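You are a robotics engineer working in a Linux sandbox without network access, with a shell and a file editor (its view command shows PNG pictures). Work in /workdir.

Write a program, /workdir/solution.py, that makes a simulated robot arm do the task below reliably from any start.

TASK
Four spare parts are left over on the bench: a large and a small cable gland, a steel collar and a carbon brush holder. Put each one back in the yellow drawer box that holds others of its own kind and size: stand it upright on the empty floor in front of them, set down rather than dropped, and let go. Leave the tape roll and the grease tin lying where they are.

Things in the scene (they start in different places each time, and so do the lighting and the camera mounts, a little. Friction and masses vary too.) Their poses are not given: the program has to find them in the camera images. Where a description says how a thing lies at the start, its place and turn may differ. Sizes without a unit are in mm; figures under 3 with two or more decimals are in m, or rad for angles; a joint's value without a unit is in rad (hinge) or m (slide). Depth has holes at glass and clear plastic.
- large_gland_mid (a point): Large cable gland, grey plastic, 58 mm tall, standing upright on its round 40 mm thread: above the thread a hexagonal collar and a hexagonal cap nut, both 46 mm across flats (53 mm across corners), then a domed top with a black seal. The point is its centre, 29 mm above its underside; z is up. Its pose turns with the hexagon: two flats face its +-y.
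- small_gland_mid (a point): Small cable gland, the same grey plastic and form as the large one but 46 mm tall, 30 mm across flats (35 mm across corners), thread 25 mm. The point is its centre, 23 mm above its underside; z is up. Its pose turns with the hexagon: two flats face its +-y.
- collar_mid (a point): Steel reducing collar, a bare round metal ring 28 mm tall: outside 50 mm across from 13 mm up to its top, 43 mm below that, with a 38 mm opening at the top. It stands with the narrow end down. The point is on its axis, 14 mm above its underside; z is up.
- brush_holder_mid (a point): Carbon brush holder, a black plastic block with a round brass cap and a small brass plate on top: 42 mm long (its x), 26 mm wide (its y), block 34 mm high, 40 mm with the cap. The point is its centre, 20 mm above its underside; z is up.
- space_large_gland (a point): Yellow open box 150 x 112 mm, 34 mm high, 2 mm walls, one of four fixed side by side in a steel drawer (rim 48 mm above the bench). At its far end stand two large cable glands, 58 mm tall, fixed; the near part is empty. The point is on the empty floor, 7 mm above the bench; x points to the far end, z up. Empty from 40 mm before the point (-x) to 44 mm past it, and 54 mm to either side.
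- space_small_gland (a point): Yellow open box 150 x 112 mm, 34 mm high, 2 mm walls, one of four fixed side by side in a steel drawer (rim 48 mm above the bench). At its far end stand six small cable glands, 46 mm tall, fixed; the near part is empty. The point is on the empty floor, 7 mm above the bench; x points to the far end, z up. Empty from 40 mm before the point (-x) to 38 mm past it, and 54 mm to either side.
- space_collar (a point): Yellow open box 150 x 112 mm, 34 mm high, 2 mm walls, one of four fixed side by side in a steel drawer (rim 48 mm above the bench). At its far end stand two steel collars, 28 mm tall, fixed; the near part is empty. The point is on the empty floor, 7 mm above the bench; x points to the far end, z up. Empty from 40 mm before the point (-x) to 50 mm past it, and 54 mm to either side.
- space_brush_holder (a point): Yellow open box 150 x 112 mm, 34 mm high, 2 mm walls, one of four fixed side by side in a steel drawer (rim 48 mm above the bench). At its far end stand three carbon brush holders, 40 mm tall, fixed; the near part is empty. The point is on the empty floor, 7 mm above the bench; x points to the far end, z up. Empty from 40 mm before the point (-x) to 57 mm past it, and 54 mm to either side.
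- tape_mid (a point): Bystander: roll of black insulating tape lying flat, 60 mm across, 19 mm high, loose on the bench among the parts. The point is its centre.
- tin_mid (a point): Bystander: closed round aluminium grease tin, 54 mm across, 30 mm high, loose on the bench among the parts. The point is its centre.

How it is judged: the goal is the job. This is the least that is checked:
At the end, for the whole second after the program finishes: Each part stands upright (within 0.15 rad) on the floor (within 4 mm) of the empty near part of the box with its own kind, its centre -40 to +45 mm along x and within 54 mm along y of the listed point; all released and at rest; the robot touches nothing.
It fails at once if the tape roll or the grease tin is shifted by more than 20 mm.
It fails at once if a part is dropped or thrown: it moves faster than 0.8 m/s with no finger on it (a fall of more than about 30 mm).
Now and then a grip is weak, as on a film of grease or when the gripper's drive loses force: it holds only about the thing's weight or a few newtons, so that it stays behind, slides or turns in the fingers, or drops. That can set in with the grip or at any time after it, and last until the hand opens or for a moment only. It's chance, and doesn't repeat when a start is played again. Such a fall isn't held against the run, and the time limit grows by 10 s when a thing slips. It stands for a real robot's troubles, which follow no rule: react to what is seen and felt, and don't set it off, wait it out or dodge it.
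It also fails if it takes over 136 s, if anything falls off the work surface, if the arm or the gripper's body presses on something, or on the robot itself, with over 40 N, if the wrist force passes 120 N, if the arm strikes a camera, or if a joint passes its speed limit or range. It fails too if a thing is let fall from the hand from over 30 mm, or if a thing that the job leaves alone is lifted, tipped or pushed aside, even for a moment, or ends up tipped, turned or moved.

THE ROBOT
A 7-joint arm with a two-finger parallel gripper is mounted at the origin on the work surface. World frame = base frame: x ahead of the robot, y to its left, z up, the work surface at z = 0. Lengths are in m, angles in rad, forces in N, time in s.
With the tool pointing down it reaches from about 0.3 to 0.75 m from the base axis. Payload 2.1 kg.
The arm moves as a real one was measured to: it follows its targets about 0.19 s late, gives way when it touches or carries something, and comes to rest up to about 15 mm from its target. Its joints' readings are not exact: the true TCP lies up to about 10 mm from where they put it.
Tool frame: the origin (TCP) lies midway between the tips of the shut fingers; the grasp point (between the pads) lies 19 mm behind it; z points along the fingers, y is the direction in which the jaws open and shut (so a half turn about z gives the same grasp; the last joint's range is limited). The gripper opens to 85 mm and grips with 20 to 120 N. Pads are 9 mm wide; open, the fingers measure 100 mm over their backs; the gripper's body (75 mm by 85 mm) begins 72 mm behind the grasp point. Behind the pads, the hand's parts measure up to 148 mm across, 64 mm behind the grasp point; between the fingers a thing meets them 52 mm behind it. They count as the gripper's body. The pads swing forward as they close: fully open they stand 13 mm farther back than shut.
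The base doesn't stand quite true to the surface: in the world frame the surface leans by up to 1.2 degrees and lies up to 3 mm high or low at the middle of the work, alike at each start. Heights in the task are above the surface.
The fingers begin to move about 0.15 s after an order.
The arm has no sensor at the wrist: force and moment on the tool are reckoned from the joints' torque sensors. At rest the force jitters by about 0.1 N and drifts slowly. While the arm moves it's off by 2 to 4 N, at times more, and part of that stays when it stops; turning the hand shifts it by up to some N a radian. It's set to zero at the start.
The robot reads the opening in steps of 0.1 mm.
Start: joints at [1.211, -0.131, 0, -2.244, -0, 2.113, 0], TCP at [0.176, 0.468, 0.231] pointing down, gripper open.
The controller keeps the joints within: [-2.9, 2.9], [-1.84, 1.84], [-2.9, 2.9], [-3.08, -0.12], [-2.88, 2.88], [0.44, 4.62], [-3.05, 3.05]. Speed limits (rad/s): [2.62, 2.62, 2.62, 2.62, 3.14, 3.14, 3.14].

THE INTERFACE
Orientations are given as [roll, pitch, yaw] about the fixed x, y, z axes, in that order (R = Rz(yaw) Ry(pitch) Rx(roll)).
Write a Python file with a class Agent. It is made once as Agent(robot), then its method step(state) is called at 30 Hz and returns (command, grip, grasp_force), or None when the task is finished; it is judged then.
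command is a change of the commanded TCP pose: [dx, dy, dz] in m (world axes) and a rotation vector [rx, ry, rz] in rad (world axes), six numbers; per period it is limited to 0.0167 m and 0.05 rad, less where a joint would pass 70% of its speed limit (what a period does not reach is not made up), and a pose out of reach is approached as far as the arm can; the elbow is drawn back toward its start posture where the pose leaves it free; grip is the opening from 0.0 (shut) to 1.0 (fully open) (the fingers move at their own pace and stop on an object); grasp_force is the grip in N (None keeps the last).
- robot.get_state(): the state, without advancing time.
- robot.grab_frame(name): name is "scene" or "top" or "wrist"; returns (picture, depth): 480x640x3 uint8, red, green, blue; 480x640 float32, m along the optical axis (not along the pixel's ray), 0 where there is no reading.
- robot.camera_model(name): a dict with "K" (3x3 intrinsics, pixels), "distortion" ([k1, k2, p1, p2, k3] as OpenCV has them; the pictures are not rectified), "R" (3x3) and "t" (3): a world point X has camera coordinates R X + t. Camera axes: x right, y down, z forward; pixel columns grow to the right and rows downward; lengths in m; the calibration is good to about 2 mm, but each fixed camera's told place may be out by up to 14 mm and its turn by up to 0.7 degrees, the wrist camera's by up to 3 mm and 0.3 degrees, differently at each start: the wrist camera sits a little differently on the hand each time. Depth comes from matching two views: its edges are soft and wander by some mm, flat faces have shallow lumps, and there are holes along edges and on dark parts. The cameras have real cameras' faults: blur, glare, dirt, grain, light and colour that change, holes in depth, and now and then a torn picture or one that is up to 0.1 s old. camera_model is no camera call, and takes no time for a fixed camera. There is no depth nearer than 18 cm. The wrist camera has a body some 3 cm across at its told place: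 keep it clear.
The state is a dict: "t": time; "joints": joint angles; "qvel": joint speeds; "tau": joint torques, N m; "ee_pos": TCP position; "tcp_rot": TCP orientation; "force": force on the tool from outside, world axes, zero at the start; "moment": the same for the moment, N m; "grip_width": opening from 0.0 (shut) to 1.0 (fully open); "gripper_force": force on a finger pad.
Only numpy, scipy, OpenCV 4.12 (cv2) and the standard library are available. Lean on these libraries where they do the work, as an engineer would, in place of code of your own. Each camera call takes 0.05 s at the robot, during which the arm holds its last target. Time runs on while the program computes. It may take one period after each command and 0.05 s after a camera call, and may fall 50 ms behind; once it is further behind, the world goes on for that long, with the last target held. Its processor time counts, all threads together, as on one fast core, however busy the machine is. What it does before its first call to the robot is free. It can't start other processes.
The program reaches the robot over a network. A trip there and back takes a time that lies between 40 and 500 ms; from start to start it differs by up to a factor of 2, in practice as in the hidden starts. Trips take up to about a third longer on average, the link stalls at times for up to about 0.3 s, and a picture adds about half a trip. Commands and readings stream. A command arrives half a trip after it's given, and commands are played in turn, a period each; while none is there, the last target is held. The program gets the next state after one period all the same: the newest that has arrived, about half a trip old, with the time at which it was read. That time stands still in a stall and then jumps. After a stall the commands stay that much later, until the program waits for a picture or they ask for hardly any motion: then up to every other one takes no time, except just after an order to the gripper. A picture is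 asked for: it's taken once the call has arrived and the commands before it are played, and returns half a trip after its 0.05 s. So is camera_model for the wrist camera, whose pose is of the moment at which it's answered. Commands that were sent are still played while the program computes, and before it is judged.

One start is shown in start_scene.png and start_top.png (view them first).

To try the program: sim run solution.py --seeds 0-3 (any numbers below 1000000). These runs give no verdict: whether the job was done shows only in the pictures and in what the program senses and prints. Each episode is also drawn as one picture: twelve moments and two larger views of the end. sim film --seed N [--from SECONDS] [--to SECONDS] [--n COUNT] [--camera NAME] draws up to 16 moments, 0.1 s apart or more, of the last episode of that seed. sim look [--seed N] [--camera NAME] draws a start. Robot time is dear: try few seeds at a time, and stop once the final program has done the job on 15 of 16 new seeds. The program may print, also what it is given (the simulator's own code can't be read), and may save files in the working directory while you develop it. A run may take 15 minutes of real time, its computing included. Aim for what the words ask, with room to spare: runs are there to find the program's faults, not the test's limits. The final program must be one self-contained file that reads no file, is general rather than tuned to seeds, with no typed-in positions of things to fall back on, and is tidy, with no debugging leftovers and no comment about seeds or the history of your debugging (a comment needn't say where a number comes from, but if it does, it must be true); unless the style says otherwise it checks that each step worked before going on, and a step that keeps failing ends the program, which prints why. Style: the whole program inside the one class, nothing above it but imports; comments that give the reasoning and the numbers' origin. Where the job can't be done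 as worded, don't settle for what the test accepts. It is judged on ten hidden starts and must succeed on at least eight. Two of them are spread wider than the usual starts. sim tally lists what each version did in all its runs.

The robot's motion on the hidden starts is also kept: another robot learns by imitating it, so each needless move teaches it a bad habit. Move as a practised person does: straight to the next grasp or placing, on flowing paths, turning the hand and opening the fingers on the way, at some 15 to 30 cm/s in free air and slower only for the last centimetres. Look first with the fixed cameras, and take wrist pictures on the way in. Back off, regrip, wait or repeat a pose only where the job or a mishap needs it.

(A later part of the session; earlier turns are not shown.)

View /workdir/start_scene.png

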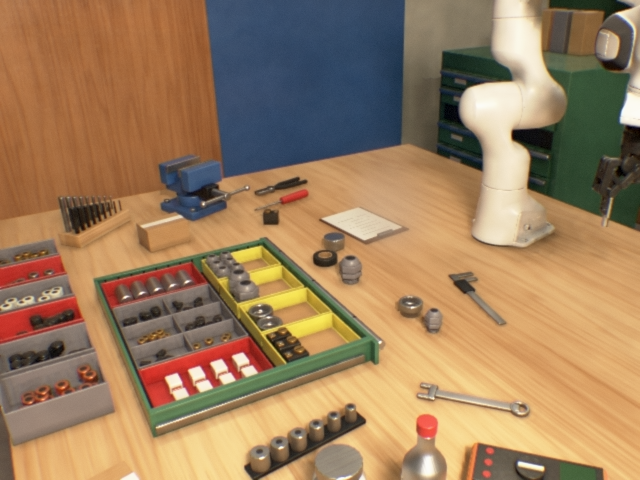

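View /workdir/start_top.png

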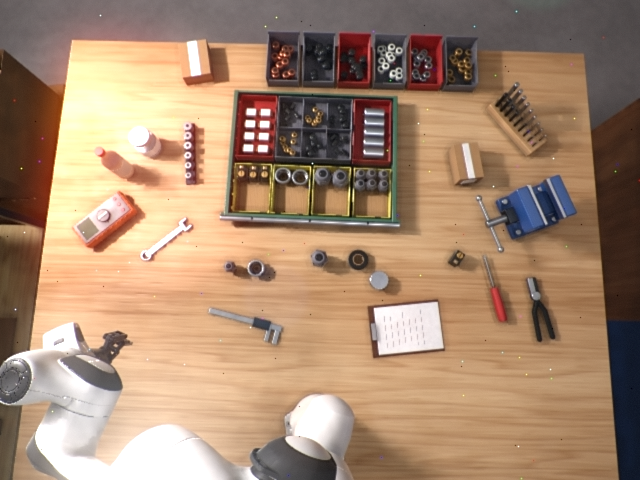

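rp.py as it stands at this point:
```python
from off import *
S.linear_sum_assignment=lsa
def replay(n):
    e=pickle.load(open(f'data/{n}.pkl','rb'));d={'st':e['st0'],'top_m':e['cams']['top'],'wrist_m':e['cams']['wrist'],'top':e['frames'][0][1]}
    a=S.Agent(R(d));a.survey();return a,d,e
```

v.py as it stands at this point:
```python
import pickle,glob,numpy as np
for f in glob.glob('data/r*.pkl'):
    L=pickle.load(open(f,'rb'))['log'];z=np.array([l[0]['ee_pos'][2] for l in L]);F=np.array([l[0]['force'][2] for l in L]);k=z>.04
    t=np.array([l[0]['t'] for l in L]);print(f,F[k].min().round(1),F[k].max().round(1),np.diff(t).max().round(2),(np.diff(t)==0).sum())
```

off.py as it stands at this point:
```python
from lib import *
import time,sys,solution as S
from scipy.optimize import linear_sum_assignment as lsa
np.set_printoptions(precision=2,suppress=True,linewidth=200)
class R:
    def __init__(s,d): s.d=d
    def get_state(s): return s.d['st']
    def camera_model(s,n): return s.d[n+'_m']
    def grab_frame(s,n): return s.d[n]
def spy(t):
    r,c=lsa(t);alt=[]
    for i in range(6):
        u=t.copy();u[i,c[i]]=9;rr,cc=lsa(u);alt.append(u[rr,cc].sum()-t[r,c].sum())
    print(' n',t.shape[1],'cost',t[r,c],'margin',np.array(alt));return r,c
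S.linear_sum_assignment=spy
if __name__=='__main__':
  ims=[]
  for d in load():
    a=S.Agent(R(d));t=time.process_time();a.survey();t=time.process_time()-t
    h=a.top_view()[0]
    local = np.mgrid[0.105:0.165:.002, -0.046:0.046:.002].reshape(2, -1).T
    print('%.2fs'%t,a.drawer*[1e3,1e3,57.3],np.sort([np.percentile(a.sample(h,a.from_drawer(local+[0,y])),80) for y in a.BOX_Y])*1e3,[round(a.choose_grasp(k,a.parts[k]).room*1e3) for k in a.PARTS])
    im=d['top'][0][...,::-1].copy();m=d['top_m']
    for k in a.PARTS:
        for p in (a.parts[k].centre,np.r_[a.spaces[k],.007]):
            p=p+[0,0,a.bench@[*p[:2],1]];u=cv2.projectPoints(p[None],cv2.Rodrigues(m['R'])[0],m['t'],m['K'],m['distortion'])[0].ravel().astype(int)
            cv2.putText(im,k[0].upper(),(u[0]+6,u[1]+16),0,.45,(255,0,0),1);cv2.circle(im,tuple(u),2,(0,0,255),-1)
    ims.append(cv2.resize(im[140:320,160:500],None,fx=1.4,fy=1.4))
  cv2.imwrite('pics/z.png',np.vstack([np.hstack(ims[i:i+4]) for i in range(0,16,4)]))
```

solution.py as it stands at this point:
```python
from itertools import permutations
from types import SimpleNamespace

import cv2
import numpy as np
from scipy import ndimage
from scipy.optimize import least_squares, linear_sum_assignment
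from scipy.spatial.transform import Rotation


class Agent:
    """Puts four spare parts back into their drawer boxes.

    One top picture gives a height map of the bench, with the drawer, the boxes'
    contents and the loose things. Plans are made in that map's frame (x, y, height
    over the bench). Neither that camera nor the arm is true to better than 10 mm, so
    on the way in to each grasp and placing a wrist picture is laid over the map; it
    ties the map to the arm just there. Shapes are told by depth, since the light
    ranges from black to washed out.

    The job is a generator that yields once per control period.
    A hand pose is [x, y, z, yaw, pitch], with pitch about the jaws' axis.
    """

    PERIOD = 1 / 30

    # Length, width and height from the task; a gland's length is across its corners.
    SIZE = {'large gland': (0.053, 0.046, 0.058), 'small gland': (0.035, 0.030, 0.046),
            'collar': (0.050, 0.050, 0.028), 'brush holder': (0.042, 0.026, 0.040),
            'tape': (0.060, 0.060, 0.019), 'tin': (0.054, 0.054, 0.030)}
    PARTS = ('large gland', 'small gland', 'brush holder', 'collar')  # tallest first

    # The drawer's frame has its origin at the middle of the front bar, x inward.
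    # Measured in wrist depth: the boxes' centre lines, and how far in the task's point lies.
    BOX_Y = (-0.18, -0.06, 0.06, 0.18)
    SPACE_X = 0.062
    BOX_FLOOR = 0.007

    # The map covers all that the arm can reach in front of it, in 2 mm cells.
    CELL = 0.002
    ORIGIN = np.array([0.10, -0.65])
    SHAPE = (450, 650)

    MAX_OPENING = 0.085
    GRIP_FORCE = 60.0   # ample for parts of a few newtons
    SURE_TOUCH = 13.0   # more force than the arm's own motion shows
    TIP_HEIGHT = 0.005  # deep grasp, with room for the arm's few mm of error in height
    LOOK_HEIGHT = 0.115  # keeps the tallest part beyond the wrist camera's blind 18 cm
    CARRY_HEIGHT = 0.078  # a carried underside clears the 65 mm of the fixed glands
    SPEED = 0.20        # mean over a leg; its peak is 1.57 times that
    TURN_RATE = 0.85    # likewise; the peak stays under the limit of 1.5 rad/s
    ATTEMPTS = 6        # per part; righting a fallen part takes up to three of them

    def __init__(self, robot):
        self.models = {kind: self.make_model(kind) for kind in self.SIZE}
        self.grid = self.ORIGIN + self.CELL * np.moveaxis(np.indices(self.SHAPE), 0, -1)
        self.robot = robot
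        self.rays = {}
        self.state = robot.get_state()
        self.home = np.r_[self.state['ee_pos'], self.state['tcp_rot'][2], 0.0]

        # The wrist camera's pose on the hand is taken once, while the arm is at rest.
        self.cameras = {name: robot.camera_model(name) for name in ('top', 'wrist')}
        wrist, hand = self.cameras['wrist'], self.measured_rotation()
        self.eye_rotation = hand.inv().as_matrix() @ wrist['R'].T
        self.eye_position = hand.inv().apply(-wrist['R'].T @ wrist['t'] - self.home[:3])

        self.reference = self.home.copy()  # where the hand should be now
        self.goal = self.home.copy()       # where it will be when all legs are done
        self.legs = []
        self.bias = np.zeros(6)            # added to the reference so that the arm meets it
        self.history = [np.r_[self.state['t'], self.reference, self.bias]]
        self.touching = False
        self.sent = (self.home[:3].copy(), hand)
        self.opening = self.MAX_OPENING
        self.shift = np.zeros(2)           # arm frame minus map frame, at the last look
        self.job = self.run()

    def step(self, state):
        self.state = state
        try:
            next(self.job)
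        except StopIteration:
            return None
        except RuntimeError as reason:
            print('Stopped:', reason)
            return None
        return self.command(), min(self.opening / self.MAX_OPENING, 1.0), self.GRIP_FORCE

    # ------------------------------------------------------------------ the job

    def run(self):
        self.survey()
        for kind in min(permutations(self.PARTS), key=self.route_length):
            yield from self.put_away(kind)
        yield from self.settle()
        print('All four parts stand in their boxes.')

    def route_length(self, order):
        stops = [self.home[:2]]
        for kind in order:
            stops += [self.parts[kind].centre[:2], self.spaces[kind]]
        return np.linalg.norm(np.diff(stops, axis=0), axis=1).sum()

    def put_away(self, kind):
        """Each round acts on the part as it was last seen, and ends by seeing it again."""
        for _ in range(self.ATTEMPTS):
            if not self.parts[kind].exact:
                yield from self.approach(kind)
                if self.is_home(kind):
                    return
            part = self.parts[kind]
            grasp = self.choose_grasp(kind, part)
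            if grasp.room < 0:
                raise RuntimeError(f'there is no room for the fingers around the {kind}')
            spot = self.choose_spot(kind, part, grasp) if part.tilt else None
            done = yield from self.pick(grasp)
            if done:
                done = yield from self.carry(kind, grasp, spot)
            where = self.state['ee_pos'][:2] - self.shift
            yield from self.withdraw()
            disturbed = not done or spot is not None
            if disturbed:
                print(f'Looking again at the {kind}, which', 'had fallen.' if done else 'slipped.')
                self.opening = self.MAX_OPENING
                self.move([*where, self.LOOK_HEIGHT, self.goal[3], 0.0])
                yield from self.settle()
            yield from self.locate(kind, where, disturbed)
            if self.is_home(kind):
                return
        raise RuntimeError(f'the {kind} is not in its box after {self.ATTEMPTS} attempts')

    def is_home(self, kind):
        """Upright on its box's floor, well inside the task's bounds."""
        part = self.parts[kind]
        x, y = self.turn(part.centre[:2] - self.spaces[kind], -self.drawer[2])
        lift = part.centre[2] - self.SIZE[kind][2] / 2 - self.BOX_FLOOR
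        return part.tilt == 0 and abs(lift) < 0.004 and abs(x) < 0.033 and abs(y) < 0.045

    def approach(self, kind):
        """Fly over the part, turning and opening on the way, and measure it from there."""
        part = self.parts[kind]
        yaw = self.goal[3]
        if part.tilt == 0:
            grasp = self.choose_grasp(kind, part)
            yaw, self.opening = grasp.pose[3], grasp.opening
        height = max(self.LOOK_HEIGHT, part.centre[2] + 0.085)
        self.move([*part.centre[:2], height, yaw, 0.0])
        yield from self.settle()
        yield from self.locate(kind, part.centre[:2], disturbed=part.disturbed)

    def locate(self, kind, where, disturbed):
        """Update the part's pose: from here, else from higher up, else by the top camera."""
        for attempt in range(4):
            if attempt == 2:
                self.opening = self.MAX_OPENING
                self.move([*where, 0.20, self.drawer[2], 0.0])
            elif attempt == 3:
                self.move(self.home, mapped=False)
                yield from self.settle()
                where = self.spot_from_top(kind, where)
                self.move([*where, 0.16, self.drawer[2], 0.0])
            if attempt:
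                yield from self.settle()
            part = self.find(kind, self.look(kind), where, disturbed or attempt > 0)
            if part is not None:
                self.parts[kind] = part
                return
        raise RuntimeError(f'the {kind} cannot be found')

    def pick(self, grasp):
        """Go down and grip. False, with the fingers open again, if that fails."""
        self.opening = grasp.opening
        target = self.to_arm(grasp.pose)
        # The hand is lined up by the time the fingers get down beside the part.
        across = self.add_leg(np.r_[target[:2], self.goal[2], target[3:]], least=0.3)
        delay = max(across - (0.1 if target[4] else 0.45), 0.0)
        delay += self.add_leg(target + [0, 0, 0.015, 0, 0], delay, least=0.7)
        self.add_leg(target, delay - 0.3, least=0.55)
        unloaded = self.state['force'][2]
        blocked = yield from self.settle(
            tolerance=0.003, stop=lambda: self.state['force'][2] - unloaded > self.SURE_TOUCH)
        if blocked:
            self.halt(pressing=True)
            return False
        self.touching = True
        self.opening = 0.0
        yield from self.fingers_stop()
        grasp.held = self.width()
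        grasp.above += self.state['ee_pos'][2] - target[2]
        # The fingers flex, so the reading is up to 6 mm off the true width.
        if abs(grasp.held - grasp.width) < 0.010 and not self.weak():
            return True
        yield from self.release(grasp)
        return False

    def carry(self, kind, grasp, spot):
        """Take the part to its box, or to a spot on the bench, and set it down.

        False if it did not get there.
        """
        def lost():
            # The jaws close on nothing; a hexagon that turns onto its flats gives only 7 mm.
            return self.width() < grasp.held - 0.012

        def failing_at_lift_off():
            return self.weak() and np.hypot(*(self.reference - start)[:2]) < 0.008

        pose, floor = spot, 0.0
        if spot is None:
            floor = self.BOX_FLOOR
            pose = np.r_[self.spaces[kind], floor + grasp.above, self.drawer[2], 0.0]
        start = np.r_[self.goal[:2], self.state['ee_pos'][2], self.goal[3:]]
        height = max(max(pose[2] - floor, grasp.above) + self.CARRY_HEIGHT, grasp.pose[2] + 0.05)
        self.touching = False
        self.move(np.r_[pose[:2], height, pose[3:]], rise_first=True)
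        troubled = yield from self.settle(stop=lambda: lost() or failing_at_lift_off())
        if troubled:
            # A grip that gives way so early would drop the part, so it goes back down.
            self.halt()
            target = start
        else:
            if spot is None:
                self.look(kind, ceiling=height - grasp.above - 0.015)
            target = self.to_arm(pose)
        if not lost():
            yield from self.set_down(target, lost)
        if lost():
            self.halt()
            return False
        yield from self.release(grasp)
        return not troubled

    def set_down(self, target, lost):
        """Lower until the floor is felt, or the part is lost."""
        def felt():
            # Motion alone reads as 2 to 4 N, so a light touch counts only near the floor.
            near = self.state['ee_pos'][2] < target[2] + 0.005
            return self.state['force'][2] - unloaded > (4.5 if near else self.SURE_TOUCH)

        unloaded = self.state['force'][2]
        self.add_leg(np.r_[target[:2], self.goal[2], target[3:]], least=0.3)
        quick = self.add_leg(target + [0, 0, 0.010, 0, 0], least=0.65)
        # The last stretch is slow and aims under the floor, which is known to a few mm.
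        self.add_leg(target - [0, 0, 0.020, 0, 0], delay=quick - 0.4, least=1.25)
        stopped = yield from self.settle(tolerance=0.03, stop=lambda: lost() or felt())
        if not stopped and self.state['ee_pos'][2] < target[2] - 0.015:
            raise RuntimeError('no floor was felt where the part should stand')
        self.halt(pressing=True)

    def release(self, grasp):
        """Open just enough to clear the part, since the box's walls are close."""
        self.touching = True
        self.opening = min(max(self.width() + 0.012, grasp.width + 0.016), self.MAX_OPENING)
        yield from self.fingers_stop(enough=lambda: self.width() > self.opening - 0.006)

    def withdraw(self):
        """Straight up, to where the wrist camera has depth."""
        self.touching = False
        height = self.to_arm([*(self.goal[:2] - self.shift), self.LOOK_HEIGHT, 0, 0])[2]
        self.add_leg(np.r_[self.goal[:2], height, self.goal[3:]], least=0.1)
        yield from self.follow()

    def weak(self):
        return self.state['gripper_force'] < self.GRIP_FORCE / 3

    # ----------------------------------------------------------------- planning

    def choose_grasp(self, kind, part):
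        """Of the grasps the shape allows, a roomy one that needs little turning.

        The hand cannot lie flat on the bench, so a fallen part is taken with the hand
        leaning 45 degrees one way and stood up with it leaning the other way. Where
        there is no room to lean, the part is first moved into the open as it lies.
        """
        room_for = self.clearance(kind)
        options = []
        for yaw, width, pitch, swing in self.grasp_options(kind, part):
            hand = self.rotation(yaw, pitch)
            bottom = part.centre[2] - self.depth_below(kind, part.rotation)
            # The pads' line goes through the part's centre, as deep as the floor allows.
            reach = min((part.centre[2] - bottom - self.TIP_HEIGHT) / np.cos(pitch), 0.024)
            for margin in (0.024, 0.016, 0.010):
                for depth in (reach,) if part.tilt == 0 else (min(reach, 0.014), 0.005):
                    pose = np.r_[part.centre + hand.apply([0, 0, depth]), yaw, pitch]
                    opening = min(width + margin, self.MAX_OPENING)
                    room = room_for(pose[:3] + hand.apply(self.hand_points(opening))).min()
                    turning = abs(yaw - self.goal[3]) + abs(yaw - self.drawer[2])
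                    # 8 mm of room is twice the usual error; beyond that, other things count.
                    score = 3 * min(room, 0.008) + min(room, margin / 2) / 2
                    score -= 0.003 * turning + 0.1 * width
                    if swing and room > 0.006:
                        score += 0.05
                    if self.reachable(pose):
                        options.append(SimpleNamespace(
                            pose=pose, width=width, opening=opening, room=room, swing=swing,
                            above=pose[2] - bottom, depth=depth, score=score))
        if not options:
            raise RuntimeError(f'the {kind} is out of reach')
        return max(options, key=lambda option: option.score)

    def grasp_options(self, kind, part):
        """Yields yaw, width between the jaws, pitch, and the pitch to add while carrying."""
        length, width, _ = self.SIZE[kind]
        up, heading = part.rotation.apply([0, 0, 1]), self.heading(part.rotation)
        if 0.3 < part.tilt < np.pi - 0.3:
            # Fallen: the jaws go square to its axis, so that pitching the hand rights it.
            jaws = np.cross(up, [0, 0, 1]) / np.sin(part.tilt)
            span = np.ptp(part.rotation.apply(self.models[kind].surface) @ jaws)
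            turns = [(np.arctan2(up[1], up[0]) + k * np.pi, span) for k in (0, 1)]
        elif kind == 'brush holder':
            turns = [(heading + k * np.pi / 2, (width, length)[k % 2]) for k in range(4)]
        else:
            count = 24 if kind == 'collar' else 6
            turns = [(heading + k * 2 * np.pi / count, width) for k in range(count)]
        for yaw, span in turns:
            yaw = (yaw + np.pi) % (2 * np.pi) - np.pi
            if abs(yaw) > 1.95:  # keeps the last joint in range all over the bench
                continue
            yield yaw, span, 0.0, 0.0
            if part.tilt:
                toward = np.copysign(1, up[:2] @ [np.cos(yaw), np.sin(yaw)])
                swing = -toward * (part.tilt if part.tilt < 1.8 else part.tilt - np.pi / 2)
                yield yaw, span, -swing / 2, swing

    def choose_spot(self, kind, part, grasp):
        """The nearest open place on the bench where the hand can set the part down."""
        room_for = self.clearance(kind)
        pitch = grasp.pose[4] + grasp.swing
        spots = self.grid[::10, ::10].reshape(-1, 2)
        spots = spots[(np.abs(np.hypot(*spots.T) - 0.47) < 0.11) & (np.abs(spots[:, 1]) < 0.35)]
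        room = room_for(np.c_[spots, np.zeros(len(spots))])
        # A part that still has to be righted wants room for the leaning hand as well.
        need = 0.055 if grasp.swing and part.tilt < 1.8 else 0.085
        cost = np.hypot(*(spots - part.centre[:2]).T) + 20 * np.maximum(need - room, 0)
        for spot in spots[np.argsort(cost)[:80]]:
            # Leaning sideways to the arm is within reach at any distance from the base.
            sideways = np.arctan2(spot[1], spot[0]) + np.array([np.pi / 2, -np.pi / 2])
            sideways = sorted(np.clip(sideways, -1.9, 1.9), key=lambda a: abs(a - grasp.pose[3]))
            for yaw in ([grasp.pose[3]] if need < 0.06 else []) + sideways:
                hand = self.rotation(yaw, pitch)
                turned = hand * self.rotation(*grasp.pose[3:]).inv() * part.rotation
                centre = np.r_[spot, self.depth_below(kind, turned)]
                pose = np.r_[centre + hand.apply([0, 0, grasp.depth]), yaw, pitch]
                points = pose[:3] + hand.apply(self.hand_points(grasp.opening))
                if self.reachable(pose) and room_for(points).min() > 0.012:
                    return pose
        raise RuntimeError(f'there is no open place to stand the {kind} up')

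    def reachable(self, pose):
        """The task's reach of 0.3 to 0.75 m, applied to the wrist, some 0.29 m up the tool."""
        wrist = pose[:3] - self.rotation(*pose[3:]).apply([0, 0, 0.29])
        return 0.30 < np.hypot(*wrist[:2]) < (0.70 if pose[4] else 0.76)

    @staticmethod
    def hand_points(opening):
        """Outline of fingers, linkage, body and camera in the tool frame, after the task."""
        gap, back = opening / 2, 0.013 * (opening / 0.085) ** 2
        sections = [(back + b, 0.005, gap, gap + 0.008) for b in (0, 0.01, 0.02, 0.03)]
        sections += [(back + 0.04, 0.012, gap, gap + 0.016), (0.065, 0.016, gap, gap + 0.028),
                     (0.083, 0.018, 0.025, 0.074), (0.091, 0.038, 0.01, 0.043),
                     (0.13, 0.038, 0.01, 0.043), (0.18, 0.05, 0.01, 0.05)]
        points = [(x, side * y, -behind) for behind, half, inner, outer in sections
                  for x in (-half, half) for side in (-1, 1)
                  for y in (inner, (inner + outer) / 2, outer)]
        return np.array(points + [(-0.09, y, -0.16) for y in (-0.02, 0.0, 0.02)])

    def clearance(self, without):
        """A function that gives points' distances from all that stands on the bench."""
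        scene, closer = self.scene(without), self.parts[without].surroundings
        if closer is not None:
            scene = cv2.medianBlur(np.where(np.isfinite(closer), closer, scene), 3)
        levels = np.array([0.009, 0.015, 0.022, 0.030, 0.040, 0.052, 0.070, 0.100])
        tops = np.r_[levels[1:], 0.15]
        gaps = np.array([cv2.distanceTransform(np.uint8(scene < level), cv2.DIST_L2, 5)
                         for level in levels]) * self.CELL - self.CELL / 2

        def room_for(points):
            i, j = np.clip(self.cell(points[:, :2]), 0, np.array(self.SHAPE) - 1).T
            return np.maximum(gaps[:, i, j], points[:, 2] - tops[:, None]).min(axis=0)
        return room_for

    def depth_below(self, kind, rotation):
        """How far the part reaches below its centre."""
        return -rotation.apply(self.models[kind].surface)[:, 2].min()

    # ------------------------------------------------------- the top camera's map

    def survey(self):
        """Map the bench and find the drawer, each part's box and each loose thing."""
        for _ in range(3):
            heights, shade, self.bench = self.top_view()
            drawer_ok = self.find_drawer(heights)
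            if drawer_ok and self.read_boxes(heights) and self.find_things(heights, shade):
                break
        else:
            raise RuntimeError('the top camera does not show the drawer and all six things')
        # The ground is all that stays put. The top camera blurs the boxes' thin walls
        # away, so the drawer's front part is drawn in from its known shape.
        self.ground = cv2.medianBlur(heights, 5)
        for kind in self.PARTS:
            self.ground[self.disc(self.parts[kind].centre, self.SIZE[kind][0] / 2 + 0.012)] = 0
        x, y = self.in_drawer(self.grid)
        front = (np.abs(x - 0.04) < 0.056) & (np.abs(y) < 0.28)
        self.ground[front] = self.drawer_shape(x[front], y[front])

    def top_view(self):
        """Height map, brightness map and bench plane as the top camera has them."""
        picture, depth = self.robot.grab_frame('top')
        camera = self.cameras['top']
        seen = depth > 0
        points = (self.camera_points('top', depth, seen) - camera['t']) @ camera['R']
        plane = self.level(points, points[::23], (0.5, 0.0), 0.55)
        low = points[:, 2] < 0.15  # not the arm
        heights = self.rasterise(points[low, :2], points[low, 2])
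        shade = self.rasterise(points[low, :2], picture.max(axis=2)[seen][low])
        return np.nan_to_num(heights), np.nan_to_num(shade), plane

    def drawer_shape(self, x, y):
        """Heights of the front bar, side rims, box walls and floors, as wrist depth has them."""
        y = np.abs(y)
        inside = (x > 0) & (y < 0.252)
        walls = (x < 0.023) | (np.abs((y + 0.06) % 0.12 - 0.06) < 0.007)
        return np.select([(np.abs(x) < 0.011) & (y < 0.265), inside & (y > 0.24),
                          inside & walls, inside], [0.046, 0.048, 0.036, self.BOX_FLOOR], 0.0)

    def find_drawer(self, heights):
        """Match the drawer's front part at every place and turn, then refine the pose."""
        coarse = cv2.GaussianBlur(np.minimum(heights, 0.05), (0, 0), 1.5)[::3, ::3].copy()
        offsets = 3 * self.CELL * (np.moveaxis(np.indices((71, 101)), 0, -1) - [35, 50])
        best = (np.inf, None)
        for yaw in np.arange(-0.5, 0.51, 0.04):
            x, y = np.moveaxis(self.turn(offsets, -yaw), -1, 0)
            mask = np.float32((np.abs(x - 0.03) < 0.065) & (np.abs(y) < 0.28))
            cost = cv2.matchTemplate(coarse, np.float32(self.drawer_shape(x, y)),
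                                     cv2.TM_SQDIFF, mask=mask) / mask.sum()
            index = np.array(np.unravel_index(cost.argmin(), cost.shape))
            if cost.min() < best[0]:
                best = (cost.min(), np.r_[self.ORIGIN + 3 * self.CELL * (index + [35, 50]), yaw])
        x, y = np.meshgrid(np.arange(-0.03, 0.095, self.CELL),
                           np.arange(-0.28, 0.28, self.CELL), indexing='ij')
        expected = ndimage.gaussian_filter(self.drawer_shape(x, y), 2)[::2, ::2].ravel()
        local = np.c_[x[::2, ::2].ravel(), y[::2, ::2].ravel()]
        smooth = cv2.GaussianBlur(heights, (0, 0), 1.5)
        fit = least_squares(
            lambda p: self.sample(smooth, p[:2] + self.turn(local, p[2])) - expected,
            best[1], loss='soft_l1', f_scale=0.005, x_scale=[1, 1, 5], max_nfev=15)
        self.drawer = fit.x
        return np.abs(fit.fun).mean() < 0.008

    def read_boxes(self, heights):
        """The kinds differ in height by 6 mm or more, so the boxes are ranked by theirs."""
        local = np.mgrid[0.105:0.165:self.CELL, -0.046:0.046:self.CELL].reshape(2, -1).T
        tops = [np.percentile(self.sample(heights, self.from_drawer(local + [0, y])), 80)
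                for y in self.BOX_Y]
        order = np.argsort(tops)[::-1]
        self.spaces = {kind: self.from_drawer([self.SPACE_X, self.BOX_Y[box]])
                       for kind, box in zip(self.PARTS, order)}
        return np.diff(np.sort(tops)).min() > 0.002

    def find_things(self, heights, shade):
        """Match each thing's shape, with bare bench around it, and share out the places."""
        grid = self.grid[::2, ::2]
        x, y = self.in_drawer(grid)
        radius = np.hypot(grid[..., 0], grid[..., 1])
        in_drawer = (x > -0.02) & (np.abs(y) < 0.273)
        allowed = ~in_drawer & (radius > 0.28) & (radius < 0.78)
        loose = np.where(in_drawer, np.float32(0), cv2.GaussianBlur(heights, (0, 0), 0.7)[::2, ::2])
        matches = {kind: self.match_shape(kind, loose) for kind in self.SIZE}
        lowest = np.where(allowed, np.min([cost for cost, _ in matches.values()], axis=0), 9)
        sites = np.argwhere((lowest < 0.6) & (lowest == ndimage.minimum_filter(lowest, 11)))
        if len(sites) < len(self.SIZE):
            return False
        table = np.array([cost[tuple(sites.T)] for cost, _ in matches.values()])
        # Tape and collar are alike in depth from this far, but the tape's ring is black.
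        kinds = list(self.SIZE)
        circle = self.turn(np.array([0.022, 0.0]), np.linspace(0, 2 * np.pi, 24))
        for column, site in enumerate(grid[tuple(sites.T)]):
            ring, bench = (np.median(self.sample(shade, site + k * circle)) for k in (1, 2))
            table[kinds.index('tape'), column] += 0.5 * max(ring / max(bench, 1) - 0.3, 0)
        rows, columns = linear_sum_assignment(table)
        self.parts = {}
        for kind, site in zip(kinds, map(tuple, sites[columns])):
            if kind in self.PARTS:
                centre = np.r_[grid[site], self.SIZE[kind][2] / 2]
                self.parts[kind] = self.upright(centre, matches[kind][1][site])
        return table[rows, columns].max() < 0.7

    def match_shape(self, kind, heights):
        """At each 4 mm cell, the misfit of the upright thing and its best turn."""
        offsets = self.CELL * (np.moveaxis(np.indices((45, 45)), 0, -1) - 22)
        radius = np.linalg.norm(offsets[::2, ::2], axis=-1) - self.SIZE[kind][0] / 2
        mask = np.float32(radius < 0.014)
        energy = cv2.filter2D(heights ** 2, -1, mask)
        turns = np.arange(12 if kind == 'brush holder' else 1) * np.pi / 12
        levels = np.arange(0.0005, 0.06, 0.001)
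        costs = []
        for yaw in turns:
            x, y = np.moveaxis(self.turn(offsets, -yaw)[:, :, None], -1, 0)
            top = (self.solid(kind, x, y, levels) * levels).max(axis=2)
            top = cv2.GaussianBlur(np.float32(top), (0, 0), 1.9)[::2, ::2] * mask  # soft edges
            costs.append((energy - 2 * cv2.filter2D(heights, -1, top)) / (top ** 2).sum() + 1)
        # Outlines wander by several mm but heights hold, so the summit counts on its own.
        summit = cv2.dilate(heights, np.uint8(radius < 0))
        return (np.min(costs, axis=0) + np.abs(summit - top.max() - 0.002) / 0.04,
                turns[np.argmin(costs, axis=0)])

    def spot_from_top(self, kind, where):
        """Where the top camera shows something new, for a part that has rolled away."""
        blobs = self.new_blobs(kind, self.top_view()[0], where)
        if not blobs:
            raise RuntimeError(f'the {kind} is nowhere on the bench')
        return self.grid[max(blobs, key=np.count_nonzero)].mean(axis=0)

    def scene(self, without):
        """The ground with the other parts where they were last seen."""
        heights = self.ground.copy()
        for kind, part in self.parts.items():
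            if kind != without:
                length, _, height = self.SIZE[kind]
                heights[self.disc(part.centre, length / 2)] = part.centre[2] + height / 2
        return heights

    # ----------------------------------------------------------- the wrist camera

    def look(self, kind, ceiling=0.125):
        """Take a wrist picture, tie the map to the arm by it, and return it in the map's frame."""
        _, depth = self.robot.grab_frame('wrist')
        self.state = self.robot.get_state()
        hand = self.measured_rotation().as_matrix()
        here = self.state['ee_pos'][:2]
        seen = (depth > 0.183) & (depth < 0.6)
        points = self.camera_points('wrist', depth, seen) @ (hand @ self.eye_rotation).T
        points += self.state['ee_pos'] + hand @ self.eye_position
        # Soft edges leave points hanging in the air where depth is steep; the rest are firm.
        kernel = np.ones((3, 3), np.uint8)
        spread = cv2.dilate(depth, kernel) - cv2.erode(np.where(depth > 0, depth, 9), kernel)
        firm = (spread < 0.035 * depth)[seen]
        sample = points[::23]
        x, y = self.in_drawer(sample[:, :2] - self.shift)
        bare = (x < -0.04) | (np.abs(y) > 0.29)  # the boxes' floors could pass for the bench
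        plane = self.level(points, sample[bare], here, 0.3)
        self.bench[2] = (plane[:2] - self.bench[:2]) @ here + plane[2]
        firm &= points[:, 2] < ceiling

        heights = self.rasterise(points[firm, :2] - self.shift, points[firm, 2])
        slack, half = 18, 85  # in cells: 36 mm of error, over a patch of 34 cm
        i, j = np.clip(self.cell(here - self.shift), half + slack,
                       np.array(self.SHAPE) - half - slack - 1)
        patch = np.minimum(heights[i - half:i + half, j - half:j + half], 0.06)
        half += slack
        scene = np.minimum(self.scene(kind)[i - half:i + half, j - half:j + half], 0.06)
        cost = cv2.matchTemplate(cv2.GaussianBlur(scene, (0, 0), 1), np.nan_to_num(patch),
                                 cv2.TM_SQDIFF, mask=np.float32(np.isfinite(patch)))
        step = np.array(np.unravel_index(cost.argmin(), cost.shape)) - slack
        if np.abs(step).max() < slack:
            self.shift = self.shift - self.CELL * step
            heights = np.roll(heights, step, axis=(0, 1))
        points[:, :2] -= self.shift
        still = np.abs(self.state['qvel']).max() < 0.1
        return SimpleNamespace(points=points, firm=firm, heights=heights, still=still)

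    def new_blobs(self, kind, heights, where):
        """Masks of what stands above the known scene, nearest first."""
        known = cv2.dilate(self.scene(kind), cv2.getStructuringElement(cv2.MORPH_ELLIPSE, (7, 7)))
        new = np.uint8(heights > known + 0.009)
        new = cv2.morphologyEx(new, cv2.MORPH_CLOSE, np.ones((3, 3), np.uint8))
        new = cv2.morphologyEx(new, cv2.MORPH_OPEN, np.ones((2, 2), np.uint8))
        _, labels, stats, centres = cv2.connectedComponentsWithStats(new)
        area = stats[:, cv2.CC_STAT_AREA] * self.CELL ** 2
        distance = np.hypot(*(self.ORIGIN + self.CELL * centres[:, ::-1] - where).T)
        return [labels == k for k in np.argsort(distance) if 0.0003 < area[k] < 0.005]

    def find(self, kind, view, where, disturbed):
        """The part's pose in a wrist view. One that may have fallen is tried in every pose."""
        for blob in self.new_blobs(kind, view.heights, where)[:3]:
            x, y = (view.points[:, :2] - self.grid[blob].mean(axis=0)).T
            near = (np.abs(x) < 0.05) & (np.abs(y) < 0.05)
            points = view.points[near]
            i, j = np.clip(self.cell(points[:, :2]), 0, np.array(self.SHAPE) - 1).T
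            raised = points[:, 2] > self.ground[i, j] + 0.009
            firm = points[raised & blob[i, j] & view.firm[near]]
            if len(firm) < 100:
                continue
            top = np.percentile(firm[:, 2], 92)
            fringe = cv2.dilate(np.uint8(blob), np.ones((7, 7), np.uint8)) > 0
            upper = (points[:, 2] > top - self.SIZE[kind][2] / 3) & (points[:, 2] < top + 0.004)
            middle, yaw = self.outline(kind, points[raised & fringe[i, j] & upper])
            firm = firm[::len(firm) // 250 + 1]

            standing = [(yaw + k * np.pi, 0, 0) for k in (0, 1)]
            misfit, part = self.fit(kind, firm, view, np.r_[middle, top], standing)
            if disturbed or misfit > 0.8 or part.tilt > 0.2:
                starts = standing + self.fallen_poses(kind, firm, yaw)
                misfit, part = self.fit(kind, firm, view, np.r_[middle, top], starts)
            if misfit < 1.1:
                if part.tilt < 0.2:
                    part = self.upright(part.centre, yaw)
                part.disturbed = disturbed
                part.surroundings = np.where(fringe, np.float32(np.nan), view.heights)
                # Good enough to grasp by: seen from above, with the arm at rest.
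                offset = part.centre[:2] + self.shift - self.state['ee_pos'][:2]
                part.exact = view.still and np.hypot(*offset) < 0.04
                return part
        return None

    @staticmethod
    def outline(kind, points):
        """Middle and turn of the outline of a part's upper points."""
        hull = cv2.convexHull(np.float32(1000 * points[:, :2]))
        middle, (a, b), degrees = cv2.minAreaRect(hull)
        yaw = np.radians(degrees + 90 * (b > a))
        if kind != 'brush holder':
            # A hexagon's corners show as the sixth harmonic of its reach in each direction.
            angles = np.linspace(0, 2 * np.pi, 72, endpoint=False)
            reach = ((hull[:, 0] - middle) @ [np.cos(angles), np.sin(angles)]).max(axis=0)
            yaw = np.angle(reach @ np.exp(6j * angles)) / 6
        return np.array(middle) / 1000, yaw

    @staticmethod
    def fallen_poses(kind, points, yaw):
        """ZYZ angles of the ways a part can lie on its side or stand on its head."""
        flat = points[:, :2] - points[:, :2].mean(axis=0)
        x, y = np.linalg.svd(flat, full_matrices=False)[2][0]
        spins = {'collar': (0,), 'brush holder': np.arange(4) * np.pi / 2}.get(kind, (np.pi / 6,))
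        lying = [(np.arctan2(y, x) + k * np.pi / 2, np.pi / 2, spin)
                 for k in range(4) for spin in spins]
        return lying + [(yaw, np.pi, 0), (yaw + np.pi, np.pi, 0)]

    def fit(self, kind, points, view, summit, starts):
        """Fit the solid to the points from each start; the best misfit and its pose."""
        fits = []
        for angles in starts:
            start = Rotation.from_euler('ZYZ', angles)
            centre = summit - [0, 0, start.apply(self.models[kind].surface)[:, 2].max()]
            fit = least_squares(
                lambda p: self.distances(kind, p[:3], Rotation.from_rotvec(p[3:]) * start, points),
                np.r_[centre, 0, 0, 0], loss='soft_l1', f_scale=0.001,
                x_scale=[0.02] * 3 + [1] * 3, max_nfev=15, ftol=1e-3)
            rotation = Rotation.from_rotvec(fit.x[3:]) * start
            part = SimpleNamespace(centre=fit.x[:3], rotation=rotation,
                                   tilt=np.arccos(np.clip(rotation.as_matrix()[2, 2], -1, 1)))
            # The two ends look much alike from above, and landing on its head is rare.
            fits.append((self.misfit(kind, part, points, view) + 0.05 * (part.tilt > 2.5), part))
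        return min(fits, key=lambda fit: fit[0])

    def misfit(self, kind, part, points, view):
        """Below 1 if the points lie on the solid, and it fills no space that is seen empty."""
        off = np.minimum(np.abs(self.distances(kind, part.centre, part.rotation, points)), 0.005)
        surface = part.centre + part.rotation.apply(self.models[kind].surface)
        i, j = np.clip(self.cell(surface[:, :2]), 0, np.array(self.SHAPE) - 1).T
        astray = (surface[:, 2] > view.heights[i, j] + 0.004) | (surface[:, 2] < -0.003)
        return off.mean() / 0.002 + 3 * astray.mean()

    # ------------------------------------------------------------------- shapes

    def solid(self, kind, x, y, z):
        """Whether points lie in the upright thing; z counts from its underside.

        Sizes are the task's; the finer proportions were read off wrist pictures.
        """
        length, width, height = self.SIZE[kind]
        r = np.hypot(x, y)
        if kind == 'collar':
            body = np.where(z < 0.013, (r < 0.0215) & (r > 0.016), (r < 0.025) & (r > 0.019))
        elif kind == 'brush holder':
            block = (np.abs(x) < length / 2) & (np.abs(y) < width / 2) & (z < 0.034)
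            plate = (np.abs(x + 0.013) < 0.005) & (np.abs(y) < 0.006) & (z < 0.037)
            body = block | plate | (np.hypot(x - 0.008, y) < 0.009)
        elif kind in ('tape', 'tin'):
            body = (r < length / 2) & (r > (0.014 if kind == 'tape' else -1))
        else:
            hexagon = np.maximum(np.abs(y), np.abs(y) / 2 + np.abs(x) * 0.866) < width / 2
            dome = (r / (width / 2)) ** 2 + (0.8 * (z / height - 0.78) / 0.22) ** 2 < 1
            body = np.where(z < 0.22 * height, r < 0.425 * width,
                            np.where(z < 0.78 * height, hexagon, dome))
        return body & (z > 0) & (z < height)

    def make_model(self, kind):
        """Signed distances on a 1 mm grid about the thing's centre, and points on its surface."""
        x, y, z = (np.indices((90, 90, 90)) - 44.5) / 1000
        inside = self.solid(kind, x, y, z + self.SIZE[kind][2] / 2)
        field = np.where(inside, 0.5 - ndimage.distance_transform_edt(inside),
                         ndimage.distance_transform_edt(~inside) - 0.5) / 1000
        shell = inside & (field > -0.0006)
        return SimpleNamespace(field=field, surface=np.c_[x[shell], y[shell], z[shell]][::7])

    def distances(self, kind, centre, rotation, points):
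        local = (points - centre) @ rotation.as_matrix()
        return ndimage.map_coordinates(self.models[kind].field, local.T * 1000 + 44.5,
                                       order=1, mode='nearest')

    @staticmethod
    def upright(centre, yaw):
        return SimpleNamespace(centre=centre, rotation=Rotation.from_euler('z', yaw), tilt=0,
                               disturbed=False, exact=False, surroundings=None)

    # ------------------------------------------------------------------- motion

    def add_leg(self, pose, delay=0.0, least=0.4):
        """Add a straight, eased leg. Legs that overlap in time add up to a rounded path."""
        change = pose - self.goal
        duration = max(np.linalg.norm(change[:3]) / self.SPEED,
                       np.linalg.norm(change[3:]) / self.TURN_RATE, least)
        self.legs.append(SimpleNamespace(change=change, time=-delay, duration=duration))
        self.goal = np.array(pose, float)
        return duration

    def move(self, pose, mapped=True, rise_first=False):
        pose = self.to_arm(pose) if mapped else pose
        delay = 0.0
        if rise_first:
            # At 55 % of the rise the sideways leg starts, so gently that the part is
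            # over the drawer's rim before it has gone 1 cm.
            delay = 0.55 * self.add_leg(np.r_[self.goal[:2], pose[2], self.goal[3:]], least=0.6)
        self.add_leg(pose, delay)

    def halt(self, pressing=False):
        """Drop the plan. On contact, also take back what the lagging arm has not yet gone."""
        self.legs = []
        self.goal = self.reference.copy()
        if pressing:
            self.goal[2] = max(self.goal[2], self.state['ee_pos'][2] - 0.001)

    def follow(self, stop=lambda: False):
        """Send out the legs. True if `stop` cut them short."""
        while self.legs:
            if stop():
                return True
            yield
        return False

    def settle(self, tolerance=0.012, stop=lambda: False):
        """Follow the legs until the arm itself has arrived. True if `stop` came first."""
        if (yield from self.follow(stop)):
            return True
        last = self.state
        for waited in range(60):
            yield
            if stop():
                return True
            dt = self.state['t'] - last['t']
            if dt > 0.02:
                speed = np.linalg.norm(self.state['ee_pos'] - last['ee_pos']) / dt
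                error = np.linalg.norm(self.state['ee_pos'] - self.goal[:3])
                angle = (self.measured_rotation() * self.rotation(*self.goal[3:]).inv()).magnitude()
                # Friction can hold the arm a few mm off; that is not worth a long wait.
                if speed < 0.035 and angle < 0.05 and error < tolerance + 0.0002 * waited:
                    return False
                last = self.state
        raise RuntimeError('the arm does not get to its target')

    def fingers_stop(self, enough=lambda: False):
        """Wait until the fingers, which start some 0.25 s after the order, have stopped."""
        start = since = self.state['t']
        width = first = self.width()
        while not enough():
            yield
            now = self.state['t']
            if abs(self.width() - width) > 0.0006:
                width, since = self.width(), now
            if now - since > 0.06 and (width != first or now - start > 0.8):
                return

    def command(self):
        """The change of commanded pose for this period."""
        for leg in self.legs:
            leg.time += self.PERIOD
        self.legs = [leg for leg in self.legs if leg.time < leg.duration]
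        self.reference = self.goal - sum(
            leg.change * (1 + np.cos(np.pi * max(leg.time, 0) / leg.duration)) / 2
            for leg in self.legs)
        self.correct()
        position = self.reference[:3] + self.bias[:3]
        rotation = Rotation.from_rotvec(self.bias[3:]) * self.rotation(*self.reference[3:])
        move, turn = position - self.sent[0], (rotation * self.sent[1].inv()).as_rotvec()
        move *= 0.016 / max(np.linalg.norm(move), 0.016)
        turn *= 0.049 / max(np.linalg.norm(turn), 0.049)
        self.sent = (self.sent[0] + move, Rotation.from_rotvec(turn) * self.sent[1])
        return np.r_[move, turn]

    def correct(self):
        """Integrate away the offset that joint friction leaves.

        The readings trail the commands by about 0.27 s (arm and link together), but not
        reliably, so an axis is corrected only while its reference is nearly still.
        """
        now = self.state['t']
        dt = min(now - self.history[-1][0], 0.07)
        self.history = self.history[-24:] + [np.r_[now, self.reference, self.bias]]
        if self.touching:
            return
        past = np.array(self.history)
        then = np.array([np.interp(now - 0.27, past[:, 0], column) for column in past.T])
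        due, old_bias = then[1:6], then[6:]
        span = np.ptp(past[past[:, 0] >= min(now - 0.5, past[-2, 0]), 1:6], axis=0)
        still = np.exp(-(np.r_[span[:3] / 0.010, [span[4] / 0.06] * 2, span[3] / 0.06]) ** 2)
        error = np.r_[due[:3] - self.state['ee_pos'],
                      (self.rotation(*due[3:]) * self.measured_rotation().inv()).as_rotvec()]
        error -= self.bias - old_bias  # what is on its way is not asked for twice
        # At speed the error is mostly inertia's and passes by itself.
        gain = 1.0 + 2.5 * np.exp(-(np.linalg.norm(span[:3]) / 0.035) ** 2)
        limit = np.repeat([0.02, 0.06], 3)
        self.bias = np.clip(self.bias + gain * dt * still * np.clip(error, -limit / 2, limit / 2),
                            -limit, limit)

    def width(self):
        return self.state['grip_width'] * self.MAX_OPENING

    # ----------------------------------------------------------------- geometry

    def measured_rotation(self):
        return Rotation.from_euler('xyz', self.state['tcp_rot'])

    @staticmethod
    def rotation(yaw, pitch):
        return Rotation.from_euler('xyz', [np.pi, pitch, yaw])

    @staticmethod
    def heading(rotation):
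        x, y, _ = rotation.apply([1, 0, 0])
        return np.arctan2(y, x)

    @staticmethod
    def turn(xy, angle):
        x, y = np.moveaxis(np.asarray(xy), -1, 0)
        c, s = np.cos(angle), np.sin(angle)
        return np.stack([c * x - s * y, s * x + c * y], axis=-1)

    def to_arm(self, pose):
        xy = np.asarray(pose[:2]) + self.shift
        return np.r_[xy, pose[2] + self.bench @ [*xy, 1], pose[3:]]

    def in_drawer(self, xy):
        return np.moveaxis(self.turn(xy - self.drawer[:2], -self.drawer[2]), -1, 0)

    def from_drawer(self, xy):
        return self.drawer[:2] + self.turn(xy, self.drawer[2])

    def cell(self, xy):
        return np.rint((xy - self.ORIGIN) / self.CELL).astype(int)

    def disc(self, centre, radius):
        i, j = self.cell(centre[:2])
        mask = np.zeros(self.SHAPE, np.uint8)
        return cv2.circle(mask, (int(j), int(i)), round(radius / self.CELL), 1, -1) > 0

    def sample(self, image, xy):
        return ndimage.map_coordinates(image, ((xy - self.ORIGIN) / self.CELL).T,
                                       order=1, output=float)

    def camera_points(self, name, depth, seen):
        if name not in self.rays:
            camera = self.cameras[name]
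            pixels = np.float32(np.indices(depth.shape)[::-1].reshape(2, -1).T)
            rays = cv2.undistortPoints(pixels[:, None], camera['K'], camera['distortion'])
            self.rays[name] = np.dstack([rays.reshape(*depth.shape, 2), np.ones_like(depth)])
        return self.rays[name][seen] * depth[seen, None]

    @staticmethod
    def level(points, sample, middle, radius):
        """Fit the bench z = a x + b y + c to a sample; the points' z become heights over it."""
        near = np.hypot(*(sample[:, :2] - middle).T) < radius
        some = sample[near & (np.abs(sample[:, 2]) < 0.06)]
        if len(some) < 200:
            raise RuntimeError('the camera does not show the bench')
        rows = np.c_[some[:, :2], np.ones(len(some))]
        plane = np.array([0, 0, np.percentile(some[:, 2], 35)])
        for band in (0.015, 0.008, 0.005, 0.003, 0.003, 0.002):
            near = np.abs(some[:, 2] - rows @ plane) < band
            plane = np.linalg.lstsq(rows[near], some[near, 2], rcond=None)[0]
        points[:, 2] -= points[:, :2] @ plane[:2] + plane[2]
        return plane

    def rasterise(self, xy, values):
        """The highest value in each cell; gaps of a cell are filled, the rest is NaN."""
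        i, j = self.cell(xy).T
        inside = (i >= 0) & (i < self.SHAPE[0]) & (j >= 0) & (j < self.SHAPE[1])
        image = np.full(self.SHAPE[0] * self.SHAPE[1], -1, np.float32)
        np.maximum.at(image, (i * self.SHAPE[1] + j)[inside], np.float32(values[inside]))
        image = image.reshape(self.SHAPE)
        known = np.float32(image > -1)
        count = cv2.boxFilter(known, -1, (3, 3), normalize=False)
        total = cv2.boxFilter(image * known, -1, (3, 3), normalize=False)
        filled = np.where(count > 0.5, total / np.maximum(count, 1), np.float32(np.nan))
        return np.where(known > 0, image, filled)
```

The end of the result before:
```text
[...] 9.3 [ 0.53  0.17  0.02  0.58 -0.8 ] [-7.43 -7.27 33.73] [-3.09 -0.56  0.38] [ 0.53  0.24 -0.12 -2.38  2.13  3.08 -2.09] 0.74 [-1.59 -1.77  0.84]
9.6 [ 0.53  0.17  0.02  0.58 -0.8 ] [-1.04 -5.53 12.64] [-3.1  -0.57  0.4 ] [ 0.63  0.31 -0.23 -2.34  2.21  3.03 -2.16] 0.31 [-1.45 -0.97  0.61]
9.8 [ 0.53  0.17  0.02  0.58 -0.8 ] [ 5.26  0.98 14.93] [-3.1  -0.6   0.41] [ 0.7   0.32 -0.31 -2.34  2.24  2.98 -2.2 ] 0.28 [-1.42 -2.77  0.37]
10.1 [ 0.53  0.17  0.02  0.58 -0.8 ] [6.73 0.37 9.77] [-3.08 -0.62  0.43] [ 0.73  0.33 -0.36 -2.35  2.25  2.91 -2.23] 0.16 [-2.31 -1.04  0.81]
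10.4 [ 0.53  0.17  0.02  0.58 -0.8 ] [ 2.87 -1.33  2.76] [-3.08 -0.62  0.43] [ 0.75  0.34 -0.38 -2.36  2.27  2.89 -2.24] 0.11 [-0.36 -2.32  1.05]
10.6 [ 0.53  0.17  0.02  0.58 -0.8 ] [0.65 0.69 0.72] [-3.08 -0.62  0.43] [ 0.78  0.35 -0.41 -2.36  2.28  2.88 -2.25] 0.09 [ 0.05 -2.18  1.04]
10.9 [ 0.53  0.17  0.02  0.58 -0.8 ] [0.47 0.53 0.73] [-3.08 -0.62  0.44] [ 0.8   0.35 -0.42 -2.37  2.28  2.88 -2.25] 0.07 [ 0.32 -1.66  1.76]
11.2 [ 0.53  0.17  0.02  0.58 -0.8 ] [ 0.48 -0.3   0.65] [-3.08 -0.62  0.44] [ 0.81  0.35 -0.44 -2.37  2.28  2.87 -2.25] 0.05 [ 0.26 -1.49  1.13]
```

```bash
cd /workdir; cat > v.py <<'E'
from rp import *
a,d,e=replay('rd5c4');k='small gland'
for n,f,st in e['frames'][1:]:
    d['wrist']=f;d['st']=st;v=a.look(k)
mf=[];o=S.Agent.misfit;a.misfit=lambda *x:(mf.append((o(a,*x),x[1],x[2])),mf[-1][0])[1]
p=a.find(k,v,st['ee_pos'][:2],True)
for m,q,_ in mf: print(round(m,2),q.centre*1e3,q.rotation.apply([0,0,1]))
P=v.points[abs(v.points[:,:2]-p.centre[:2]).max(1)<.035];u=p.rotation.apply([0,0,1]);L=a.turn(P[:,:2]-p.centre[:2],-np.arctan2(u[1],u[0]))
im=np.zeros((600,600,3),'u1');im2=im.copy()
for l,cc,z in zip(L,dv(P[None,:,2],-.005,.04)[0],P[:,2]):
    cv2.circle(im,(int(300+l[0]*8e3),int(300+l[1]*8e3)),3,tuple(map(int,cc)),-1)
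    if abs(l[1])<.005: cv2.circle(im2,(int(300+l[0]*8e3),int(500-z*8e3)),2,(255,255,255))
for g in range(-3,4): cv2.line(im2,(300+80*g,0),(300+80*g,600),(0,90,0));cv2.line(im2,(0,260+80*g),(600,260+80*g),(0,90,0))
c=cv2.resize(f[0][170:290,290:410,::-1],(600,600),interpolation=2)
w=cv2.resize(cv2.imread('pics/film_26_7.png')[860:980,250:370],(600,600),interpolation=2)
w2=cv2.resize(cv2.imread('pics/film_26_6.png')[685:805,290:490],(1000,600),interpolation=2)
cv2.imwrite('pics/z.png',np.vstack([np.hstack([im,im2,c]),np.hstack([w,w2,np.zeros((600,200,3),'u1')])]))
E
python3 v.py
```

View /workdir/pics/z.png

```text
1.72 [512.75 165.88   9.55] [ 0.12 -0.11  0.99]
1.72 [512.75 165.88   9.55] [ 0.12 -0.11  0.99]
1.72 [512.75 165.88   9.55] [ 0.12 -0.11  0.99]
1.72 [512.75 165.88   9.55] [ 0.12 -0.11  0.99]
0.59 [514.31 165.    16.33] [0.84 0.53 0.01]
1.7 [508.27 164.71  15.19] [-0.85  0.19 -0.48]
0.54 [516.13 166.19  16.41] [-0.83 -0.55 -0.03]
1.67 [513.45 158.72  16.68] [-0.08 -0.96 -0.25]
1.59 [511.18 166.83   9.39] [-0.19  0.14 -0.97]
1.58 [511.18 166.83   9.39] [-0.19  0.14 -0.97]
```

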